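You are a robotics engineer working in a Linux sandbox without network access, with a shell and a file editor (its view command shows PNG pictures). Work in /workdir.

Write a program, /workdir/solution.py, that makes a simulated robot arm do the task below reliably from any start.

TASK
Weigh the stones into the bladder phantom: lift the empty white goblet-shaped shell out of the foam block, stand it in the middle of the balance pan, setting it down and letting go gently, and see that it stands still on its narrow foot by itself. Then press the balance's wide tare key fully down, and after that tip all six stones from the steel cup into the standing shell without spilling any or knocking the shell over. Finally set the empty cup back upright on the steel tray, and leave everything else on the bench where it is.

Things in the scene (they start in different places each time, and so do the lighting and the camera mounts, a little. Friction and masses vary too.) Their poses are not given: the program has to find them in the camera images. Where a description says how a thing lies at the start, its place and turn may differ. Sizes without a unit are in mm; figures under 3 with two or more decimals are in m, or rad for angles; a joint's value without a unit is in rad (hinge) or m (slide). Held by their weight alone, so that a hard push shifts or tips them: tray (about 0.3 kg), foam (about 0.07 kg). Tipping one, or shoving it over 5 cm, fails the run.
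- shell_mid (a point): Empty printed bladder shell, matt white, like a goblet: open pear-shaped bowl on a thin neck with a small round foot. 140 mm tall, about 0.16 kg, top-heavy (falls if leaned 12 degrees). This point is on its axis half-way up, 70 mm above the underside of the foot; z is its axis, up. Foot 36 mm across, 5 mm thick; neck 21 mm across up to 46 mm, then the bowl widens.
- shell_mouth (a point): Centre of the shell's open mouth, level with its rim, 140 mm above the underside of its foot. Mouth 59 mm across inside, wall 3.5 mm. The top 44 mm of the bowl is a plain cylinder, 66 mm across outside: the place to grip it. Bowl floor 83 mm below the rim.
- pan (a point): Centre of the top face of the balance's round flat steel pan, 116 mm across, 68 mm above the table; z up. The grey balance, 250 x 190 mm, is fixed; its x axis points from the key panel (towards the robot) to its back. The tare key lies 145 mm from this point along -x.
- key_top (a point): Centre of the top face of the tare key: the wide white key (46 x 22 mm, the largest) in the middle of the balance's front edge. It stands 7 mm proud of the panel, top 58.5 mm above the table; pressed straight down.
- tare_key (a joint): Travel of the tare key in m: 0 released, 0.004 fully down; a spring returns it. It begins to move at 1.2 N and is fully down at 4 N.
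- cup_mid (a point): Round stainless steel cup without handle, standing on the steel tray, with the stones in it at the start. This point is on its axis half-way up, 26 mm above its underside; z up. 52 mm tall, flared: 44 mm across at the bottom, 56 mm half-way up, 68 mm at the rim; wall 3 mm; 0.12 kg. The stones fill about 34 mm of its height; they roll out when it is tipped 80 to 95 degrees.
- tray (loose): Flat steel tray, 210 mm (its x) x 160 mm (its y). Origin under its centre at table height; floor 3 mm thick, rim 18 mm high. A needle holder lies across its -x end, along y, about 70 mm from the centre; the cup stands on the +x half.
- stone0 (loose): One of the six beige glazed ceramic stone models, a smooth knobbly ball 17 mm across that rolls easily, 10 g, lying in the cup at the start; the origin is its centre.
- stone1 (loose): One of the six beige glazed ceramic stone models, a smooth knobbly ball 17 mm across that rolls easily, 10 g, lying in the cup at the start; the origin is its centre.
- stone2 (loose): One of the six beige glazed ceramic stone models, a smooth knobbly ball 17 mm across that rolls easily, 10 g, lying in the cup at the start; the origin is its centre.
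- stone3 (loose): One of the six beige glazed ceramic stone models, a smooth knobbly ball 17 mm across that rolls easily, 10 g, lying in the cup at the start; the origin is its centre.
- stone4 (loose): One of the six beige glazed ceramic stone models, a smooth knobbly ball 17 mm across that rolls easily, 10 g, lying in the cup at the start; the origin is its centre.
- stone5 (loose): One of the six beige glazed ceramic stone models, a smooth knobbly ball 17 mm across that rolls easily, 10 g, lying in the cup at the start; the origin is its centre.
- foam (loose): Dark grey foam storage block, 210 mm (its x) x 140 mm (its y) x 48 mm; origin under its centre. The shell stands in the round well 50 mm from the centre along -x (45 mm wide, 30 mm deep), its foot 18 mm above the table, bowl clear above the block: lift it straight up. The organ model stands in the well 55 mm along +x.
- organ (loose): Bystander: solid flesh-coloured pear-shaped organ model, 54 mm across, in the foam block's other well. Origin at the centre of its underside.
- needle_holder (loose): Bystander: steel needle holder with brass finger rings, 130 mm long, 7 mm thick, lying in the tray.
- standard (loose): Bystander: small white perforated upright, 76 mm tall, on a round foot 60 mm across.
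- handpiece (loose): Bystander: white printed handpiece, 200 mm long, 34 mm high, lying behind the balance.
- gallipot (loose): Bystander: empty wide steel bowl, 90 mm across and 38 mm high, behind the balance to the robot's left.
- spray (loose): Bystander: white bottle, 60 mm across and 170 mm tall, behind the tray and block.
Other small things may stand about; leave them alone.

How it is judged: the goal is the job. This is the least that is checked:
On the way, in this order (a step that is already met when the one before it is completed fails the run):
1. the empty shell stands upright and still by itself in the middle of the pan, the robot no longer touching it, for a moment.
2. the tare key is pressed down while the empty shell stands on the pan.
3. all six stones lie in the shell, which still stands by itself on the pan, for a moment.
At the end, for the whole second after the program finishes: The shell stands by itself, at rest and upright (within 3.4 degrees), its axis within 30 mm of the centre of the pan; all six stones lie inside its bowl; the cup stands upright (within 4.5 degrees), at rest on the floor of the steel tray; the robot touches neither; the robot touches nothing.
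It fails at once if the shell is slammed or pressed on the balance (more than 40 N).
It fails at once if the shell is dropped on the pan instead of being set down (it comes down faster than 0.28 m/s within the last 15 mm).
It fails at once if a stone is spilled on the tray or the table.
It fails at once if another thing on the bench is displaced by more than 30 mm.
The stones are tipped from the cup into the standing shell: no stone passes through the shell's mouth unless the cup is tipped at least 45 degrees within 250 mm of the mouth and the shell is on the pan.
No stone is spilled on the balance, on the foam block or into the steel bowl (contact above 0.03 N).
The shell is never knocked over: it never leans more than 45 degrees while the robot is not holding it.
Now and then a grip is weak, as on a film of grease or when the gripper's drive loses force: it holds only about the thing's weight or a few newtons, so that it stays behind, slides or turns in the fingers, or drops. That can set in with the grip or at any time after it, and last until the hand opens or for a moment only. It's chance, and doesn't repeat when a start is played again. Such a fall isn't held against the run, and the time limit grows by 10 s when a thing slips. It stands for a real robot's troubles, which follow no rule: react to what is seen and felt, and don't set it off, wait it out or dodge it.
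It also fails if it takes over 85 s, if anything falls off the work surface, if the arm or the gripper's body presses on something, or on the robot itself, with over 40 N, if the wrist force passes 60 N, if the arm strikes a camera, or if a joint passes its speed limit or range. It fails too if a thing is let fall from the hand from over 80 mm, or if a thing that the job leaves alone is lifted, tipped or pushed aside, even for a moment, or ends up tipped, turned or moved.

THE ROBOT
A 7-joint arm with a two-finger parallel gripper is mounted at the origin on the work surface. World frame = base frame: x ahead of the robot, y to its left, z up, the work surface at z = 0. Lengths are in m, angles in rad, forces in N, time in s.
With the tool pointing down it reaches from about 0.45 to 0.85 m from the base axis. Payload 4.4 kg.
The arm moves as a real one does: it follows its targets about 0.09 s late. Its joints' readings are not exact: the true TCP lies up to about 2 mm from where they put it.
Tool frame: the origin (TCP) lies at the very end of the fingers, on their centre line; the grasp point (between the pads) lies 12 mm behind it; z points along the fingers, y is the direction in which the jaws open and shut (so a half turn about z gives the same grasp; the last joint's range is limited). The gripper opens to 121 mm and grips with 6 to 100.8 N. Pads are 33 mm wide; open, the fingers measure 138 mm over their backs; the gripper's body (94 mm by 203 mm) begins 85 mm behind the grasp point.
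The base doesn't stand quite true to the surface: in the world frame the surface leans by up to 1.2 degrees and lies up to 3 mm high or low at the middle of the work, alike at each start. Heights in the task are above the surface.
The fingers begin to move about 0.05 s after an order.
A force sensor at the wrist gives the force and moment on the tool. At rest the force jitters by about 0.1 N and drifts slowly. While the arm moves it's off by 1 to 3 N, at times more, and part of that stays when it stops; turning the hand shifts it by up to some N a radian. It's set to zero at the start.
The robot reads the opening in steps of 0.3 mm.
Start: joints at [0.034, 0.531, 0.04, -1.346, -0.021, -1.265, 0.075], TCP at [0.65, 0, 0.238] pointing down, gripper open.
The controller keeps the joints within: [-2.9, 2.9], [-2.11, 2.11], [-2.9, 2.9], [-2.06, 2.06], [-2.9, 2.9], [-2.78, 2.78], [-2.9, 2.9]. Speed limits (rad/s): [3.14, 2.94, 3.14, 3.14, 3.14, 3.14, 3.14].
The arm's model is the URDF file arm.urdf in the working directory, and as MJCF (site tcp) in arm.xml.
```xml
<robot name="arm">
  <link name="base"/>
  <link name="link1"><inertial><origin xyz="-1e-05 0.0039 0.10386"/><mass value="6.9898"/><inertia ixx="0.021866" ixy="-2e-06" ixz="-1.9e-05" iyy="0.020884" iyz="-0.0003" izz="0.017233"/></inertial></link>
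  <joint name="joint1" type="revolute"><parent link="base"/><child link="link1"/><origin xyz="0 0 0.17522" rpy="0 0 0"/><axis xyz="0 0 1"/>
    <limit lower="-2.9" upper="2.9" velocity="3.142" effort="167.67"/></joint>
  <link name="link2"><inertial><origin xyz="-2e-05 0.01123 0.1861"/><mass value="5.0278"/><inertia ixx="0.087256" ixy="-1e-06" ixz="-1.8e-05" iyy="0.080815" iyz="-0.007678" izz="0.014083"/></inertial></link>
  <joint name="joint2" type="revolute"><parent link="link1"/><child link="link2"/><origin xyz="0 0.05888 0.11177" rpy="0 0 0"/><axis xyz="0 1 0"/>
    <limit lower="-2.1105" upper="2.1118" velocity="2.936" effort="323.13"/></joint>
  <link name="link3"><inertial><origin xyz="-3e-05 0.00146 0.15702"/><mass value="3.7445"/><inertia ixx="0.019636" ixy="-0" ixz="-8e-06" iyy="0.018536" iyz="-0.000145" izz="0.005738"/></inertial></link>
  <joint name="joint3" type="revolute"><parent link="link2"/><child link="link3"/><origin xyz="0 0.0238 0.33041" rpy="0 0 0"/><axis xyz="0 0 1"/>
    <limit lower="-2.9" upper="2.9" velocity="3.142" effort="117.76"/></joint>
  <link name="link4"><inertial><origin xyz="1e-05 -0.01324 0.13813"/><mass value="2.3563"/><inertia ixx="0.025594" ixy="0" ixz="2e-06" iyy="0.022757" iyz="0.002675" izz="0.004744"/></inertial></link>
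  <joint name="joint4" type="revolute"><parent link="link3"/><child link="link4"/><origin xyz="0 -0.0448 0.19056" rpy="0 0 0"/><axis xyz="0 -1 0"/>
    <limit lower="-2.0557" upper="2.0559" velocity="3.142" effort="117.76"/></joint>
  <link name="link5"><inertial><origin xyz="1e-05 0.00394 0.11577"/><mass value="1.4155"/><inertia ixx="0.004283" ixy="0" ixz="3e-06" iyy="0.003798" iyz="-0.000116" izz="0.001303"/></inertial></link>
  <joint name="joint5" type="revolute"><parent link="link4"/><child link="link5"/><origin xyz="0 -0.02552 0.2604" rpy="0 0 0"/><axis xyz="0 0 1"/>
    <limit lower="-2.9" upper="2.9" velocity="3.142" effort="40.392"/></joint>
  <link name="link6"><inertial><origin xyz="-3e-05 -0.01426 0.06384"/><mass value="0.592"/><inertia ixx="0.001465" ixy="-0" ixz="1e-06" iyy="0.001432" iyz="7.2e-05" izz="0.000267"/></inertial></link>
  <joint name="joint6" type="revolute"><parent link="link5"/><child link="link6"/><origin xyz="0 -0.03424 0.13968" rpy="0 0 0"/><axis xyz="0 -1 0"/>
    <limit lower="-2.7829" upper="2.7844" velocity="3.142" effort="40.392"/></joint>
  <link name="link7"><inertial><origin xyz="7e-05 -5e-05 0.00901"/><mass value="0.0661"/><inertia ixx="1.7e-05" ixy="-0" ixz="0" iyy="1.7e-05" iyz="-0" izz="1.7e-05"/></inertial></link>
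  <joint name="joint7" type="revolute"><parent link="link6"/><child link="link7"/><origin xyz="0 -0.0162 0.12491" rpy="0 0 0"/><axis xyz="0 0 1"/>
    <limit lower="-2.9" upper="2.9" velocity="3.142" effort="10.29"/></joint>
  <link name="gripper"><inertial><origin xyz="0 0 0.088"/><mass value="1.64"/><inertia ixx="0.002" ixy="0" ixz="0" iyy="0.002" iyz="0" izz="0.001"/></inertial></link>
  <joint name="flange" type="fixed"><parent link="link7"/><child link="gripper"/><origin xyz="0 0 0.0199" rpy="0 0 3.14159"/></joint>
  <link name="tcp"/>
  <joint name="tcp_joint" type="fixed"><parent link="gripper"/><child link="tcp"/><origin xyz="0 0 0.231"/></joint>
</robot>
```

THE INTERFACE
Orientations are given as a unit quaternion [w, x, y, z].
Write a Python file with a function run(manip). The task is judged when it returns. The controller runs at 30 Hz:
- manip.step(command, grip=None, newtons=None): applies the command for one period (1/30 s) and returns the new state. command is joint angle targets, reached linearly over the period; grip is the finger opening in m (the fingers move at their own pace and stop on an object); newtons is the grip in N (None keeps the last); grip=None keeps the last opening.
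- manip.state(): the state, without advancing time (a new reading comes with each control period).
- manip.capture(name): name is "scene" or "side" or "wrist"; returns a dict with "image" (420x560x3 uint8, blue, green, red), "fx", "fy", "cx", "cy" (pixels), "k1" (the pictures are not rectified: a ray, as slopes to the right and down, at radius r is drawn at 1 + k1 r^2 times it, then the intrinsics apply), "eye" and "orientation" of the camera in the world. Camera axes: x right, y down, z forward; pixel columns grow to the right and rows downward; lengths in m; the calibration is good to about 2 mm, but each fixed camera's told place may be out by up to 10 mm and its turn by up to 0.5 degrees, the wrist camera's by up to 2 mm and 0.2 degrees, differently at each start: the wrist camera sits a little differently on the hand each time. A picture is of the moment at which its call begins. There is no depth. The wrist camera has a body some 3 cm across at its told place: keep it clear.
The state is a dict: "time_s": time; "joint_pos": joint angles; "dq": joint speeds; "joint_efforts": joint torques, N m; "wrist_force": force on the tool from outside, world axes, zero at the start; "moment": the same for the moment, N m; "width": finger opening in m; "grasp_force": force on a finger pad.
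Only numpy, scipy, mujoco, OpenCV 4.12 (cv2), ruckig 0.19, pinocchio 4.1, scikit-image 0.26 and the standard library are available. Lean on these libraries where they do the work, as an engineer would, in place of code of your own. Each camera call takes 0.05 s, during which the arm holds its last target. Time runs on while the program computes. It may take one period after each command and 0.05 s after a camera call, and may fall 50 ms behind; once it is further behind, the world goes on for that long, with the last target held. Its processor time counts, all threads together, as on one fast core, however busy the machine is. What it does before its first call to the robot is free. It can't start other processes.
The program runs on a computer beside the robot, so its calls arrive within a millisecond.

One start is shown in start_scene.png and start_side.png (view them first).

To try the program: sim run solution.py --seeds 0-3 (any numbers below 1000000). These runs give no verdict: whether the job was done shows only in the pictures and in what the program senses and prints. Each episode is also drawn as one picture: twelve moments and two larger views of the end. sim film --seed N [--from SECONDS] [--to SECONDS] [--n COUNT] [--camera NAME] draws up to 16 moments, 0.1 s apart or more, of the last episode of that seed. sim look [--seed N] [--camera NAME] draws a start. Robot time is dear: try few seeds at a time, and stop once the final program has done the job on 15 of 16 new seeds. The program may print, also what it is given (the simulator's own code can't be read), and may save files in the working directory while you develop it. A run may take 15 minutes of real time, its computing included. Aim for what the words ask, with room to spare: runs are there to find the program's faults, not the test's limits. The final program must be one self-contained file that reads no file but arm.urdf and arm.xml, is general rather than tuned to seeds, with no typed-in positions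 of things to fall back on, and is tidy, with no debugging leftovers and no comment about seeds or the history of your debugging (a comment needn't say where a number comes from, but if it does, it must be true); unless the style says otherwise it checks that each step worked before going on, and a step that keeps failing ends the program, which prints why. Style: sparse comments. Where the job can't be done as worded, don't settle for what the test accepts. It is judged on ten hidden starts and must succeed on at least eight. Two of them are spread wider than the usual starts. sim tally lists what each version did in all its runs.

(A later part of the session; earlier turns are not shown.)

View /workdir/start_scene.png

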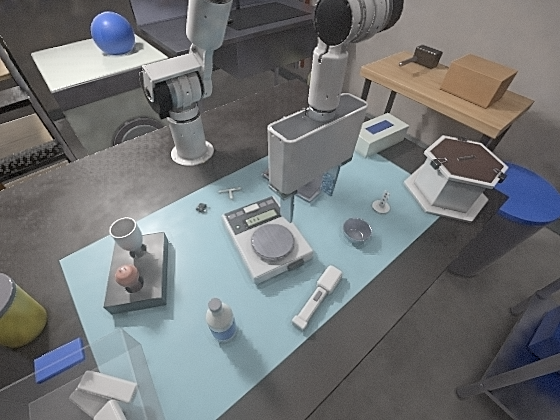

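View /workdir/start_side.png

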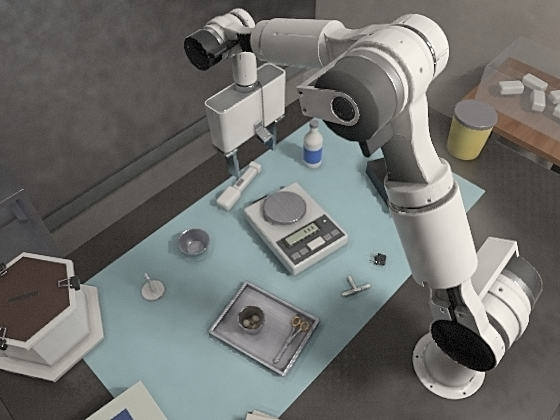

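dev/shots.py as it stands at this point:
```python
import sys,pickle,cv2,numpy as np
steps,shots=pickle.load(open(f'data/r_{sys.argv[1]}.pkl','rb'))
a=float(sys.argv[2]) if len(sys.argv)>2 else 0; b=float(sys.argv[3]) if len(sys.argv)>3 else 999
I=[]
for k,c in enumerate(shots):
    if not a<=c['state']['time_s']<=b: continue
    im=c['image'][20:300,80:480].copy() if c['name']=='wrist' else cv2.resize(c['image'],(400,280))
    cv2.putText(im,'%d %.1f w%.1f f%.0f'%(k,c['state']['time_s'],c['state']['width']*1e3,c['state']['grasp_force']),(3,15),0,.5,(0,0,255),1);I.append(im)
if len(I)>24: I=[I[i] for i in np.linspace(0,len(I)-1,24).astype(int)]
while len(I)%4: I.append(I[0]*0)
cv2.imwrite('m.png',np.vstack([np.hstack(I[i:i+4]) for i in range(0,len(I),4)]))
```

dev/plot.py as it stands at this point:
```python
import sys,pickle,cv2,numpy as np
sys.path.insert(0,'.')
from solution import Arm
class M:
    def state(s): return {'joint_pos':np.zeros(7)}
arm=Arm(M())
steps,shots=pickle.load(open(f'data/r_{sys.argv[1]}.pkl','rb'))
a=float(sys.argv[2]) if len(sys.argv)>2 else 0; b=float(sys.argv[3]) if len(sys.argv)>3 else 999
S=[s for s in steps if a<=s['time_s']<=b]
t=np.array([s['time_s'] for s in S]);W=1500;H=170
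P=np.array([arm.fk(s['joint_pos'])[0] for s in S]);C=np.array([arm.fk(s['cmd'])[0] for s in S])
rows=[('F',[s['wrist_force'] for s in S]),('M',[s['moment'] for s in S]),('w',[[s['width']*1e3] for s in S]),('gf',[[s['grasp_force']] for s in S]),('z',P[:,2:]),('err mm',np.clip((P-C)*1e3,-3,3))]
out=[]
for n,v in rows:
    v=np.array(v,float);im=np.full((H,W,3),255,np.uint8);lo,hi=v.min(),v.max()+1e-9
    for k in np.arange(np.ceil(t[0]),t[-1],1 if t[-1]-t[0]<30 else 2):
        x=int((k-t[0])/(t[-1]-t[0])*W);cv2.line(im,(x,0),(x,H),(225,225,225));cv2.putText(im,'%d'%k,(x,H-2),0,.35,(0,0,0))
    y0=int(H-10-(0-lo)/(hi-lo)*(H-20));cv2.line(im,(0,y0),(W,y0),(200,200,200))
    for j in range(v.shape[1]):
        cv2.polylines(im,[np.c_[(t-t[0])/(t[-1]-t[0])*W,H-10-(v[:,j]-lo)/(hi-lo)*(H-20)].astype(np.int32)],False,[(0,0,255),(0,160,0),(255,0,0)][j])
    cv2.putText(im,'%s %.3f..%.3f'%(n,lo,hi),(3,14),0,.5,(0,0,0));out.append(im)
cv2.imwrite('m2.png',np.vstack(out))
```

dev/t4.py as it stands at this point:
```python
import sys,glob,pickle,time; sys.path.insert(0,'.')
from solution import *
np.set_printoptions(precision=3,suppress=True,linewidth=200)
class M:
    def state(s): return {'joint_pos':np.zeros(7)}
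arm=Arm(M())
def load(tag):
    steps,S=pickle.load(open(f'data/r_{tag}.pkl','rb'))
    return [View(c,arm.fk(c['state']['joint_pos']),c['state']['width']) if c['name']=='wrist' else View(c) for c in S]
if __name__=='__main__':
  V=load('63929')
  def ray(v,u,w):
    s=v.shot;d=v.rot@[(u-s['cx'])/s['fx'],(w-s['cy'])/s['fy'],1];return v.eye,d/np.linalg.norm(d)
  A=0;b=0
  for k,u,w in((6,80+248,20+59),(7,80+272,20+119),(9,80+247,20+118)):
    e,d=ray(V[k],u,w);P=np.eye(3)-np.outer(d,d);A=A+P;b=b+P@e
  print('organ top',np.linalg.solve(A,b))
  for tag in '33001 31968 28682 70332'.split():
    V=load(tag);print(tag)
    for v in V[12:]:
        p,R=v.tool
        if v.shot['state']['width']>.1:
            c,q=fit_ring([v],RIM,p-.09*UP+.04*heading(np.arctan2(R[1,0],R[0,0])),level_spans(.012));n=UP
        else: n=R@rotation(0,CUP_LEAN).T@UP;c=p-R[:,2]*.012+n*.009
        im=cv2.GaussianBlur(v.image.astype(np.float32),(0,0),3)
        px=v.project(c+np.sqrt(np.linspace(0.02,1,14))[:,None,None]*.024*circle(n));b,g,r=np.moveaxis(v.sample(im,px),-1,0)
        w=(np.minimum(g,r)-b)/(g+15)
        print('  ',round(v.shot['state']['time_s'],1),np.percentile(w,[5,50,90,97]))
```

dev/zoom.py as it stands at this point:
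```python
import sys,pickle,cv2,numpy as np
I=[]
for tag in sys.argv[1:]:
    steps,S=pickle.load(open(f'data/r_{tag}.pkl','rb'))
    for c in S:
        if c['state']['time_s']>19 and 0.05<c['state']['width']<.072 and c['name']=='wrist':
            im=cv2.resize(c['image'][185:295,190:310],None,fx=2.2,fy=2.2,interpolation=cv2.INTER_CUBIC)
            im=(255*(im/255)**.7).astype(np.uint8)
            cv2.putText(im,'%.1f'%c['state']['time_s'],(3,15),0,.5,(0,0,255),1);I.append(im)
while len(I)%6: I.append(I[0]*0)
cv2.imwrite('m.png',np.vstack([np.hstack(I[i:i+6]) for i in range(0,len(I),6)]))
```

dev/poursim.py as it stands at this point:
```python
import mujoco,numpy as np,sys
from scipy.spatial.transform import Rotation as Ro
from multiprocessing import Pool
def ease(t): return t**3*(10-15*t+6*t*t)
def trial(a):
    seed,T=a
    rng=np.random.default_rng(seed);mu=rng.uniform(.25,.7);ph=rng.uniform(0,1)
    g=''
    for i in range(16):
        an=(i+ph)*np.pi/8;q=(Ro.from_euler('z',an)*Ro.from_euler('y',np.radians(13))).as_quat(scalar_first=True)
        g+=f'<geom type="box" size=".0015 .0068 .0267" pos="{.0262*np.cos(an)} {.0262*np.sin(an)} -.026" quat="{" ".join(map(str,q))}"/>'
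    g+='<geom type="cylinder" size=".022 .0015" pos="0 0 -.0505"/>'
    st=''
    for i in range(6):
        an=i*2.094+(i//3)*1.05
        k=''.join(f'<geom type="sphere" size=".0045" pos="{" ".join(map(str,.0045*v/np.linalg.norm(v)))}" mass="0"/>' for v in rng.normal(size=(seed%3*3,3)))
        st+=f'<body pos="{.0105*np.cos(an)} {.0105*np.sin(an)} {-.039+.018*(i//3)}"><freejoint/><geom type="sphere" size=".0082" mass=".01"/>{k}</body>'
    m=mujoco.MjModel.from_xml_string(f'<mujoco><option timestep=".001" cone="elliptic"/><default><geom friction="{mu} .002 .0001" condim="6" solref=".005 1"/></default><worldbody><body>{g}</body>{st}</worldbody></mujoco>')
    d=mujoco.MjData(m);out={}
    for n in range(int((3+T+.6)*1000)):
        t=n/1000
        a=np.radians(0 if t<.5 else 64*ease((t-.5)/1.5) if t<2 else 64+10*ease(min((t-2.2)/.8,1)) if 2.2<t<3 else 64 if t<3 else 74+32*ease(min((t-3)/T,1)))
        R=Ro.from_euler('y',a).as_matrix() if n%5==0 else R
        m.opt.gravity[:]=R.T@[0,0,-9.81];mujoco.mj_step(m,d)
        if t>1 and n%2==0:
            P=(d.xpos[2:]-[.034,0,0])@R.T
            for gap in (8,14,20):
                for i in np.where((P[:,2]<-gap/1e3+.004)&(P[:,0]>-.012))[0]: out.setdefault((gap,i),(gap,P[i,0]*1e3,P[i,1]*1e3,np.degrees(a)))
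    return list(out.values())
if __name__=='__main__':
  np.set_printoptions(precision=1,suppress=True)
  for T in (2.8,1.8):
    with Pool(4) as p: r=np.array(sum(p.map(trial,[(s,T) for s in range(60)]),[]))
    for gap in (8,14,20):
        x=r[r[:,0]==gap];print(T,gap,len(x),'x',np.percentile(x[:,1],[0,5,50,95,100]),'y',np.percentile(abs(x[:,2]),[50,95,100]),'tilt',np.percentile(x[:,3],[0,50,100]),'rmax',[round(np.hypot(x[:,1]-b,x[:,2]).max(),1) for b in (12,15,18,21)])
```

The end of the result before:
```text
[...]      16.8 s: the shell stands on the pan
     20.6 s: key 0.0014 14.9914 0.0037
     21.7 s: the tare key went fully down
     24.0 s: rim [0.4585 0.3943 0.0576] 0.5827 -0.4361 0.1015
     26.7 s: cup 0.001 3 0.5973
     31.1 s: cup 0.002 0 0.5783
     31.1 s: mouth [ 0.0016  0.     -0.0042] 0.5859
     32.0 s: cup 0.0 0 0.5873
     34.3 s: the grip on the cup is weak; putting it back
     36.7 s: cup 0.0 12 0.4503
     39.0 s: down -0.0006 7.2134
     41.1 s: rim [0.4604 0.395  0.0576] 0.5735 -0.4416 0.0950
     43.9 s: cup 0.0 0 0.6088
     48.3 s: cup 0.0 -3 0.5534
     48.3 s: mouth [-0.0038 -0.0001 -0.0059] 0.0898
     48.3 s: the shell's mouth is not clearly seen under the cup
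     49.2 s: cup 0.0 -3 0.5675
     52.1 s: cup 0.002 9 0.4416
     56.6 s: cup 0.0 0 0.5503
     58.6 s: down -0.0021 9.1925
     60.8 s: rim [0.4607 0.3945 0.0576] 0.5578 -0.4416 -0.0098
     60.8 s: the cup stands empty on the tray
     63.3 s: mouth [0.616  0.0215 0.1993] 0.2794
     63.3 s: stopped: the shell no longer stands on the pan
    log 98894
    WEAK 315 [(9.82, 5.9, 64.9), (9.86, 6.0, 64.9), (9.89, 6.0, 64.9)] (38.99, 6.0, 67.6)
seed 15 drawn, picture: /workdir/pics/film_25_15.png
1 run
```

```bash
cd /workdir; python dev/shots.py 98894 28; python dev/plot.py 98894 28 38; sim film --seed 15 --from 32 --to 35 --n 16 --camera side
```

View /workdir/m.png

View /workdir/m2.png

```text
picture: /workdir/pics/part_0_15.png
```

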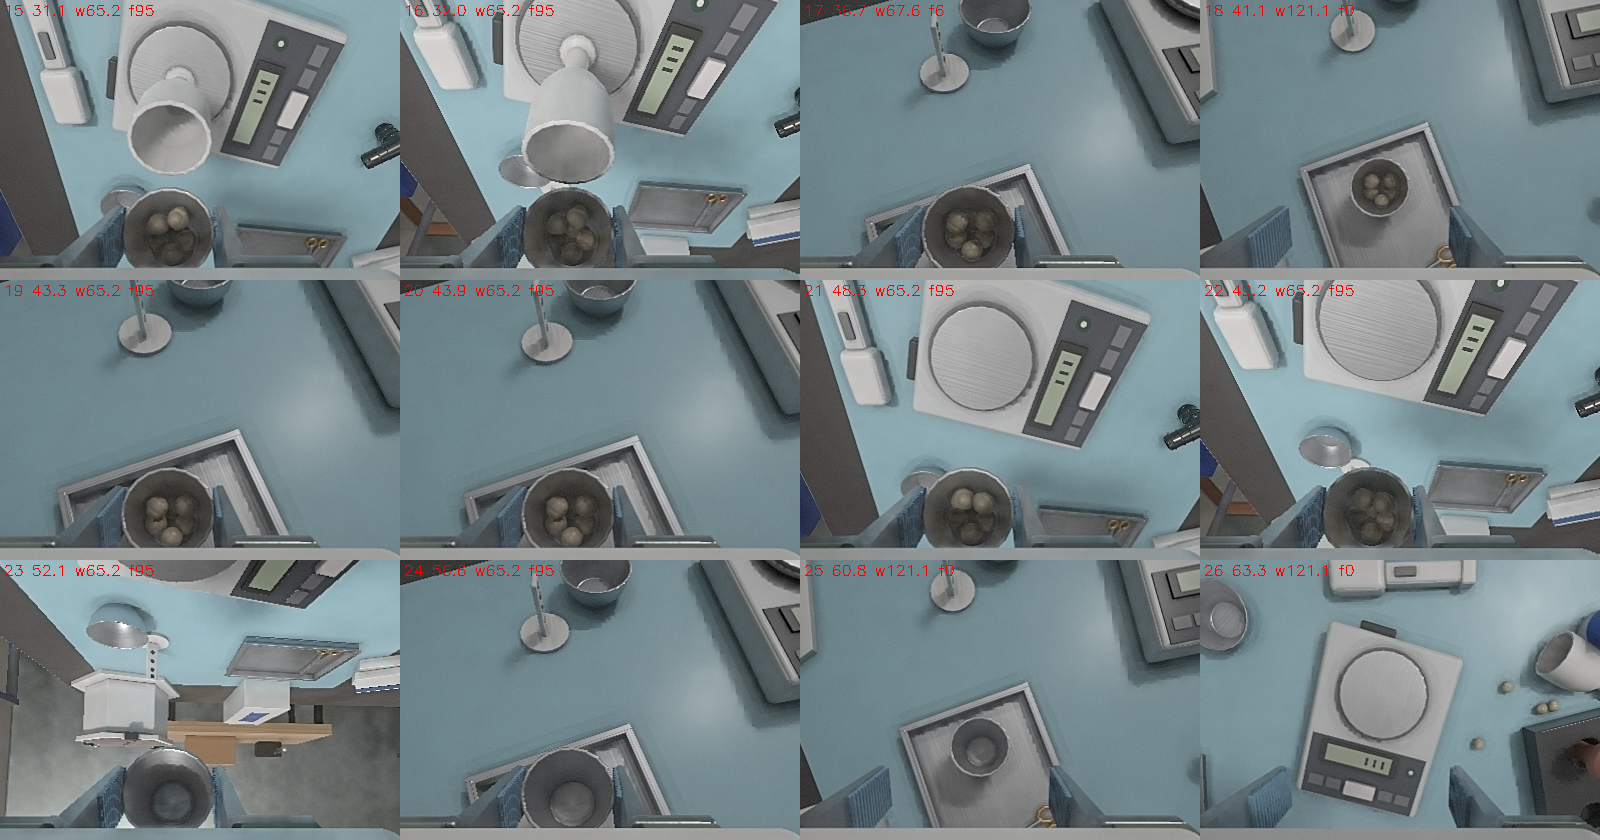

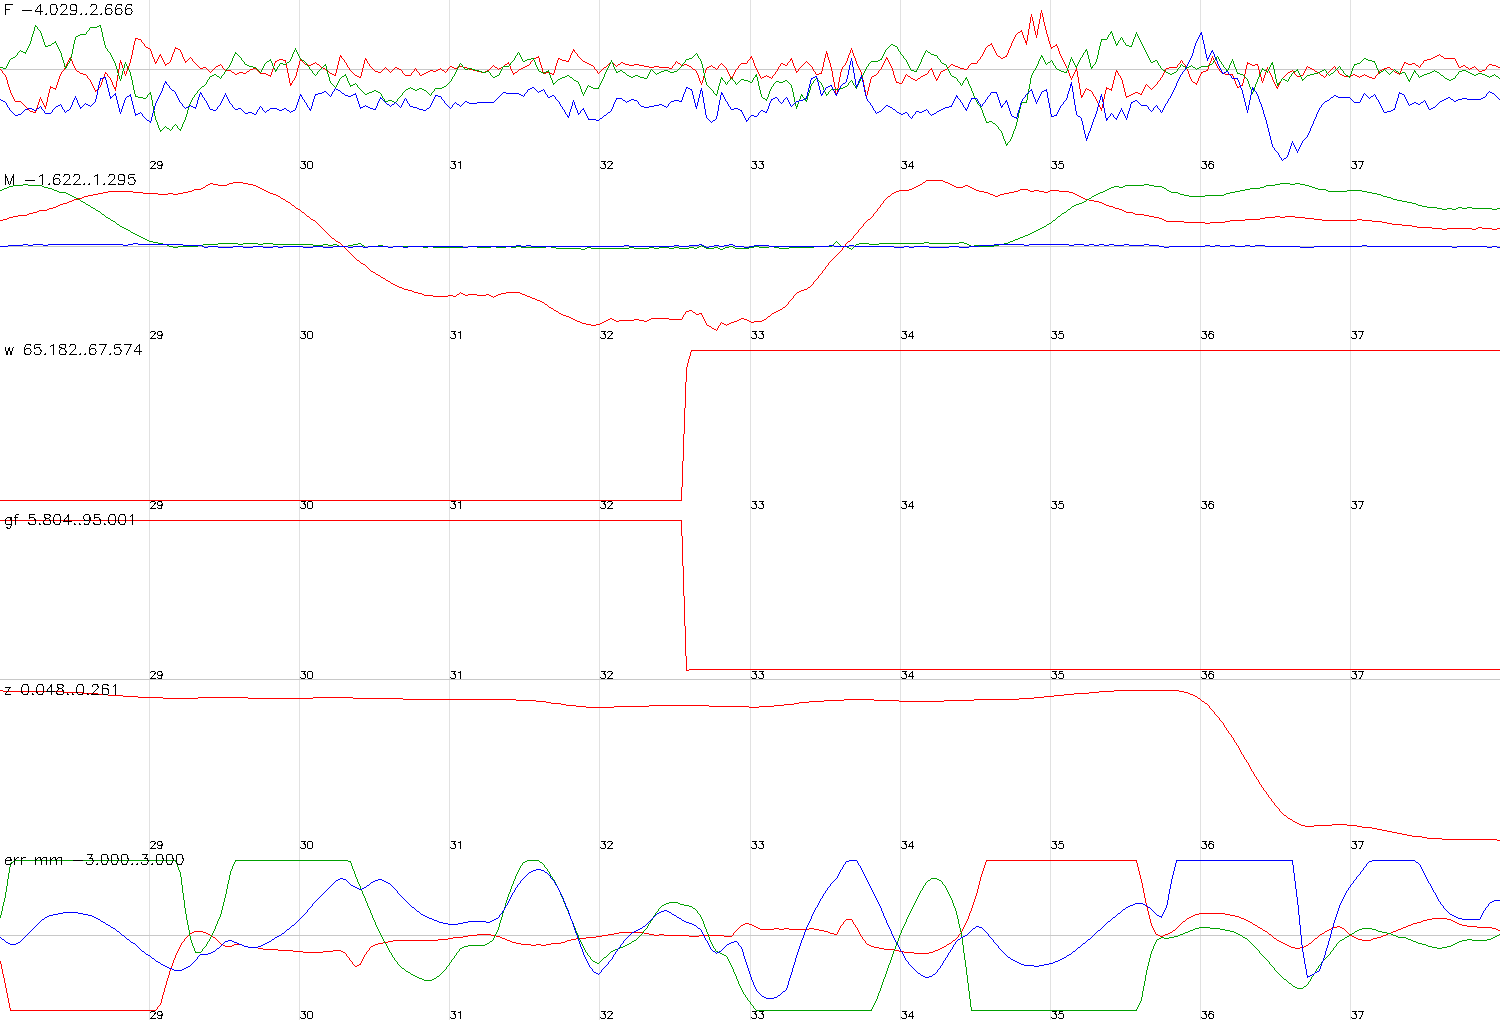

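View /workdir/pics/part_0_15.png

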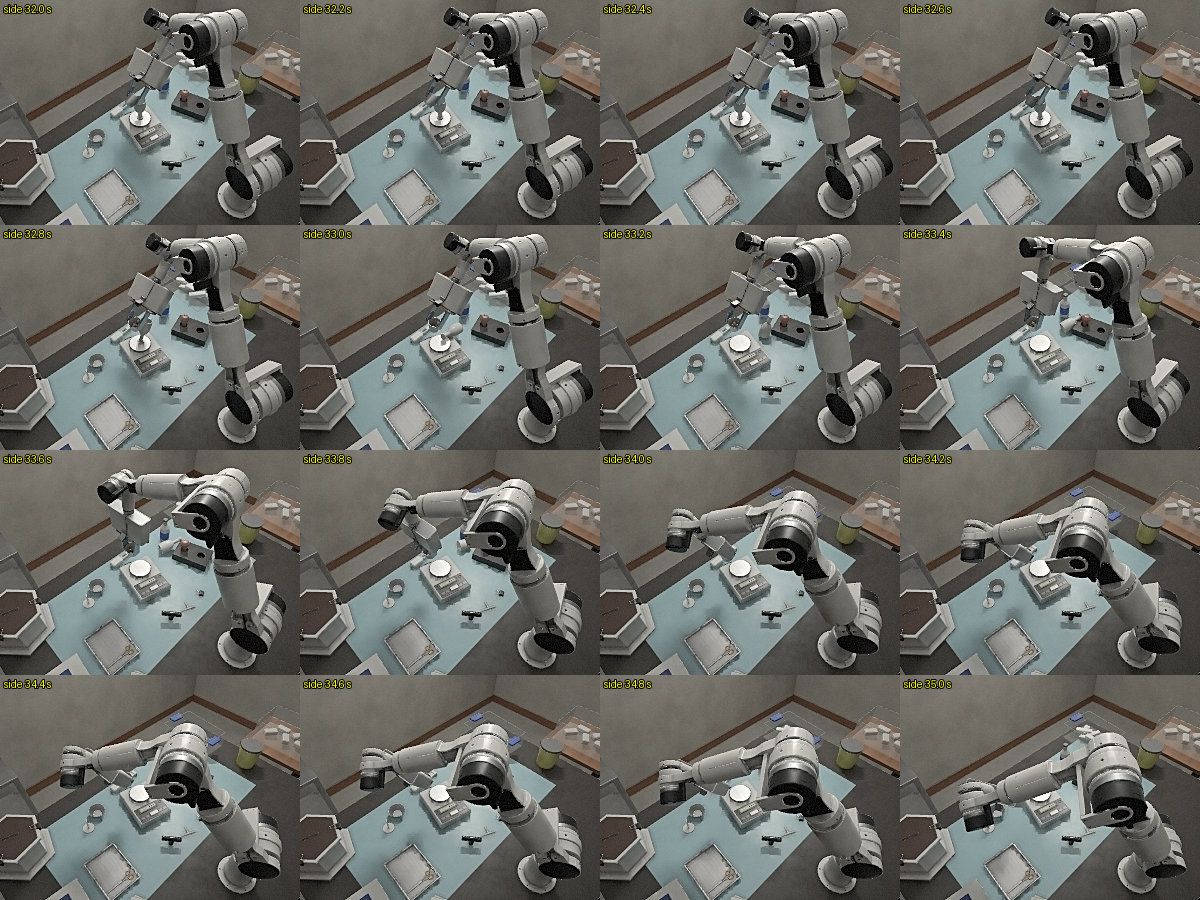

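```bash
cd /workdir; sed -i 's/(8,14,20)/(8,18,28)/g; s/(12,15,18,21)/(18,21,23,25)/; s/(2.8,1.8)/(2.6,3.6)/; s/range(60)/range(120)/' dev/poursim.py; python dev/poursim.py | sed 's/np.float64//g'
cat > dev/t5.py <<'E'
import sys; sys.path.insert(0,'dev')
from t4 import *
import pickle
allf=[]
for f in sorted(glob.glob('data/r_*.pkl')):
    tag=f[7:12];V=load(tag);h=None;o=[]
    for v in V:
        st=v.shot['state']
        if v.tool is None or not 0.05<st['width']<.072: h=None;continue
        p,R=v.tool
        if h is None:
            if R[2,0]<.5: continue
            h=Hold(v,RIM,p-R[:,2]*.012+UP*.009);o.append('|');continue
        sl,sw,q=h.cup_shift(v);o.append('%d/%d/%d'%(sl*1e3,round(np.degrees(sw)),q*100));allf.append((tag,st['time_s'],h.fits))
    print(tag,*o)
pickle.dump(allf,open('data/fits.pkl','wb'))
E
python dev/t5.py; python dev/zoom.py 58641 31968
```

View /workdir/m.png

```text
2.6 8 720 x [10.5 11.8 15.4 22.7 32.1] y [ 6.5 16.9 21.2] tilt [ 73.8  90.6 100.2] rmax [(22.6), (21.8), (21.4), (21.3)]
2.6 18 720 x [12.4 14.2 18.9 27.1 36.7] y [ 6.5 17.2 21.9] tilt [ 73.9  90.9 100.4] rmax [(25.2), (23.9), (23.2), (22.6)]
2.6 28 720 x [14.1 16.1 21.7 30.7 40.5] y [ 6.5 17.4 22.4] tilt [ 73.9  91.2 100.6] rmax [(27.5), (25.8), (24.9), (24.1)]
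3.6 8 720 x [10.6 11.6 14.4 21.5 33.3] y [ 5.9 16.8 20.5] tilt [73.8 88.4 99. ] rmax [(21.9), (21.1), (20.7), (20.9)]
3.6 18 720 x [12.6 14.  17.7 25.8 37.9] y [ 6. 17. 21.] tilt [73.9 88.7 99.2] rmax [(24.1), (22.8), (22.1), (21.5)]
3.6 28 720 x [14.3 15.9 20.4 29.5 42.4] y [ 5.9 17.3 21.8] tilt [73.9 88.9 99.3] rmax [(26.7), (25.1), (24.1), (23.2)]
09602 | 0/0/60 1/0/54 1/0/62 1/0/47 2/9/55 1/9/59
13602 | 0/0/70 0/6/71 0/-3/66 0/3/60 0/12/48 0/3/63
28682 | 0/0/54 0/0/62 0/0/56 0/9/60 0/0/54
31968 | 1/6/65 1/0/50 0/3/55 0/15/45 0/6/56
33001 | 2/3/54 0/3/58 1/3/60 2/9/51 0/-3/60
36766 | 0/0/51 0/0/63 0/0/64 0/0/56 0/3/59 0/9/53
44076 | 5/3/47 2/-3/50 3/-3/49 | 0/0/55 0/0/55 0/-6/60 0/-6/49 1/6/52 | 2/6/53 1/6/53 2/6/53 | 0/3/54 0/3/54 2/27/63 0/0/53
58641 | 1/3/63 0/27/61 0/9/62 | 0/0/64 0/-3/66 0/-3/55 0/6/54 0/3/62
63929 | 1/3/62 1/3/59 0/-3/66 1/30/57 1/0/56 1/9/51 1/9/62 1/9/62 1/9/63 0/9/60
69403 | 0/0/57 0/0/61 0/0/66 0/0/62 1/9/59 1/9/59
70332 | 0/0/61 0/0/54 0/0/60 0/3/57 0/-6/60
77851 | 0/3/46 0/3/63 0/0/59 0/0/56 0/12/52 0/12/44
92274 | 1/6/57 0/3/55 0/0/57 0/0/52 0/9/54 1/9/56
94365 | 0/0/50 1/0/60 1/0/64 1/3/61 1/3/50 0/3/55 2/9/60 2/9/60 0/0/66 0/3/50
95396 | 0/0/61 0/0/55 0/-3/56 0/0/60 0/9/54 1/9/60
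98894 | 1/3/59 1/0/54 0/0/57 0/12/48 | 0/0/60 0/-3/55 0/-3/56 2/9/44 0/0/55
```

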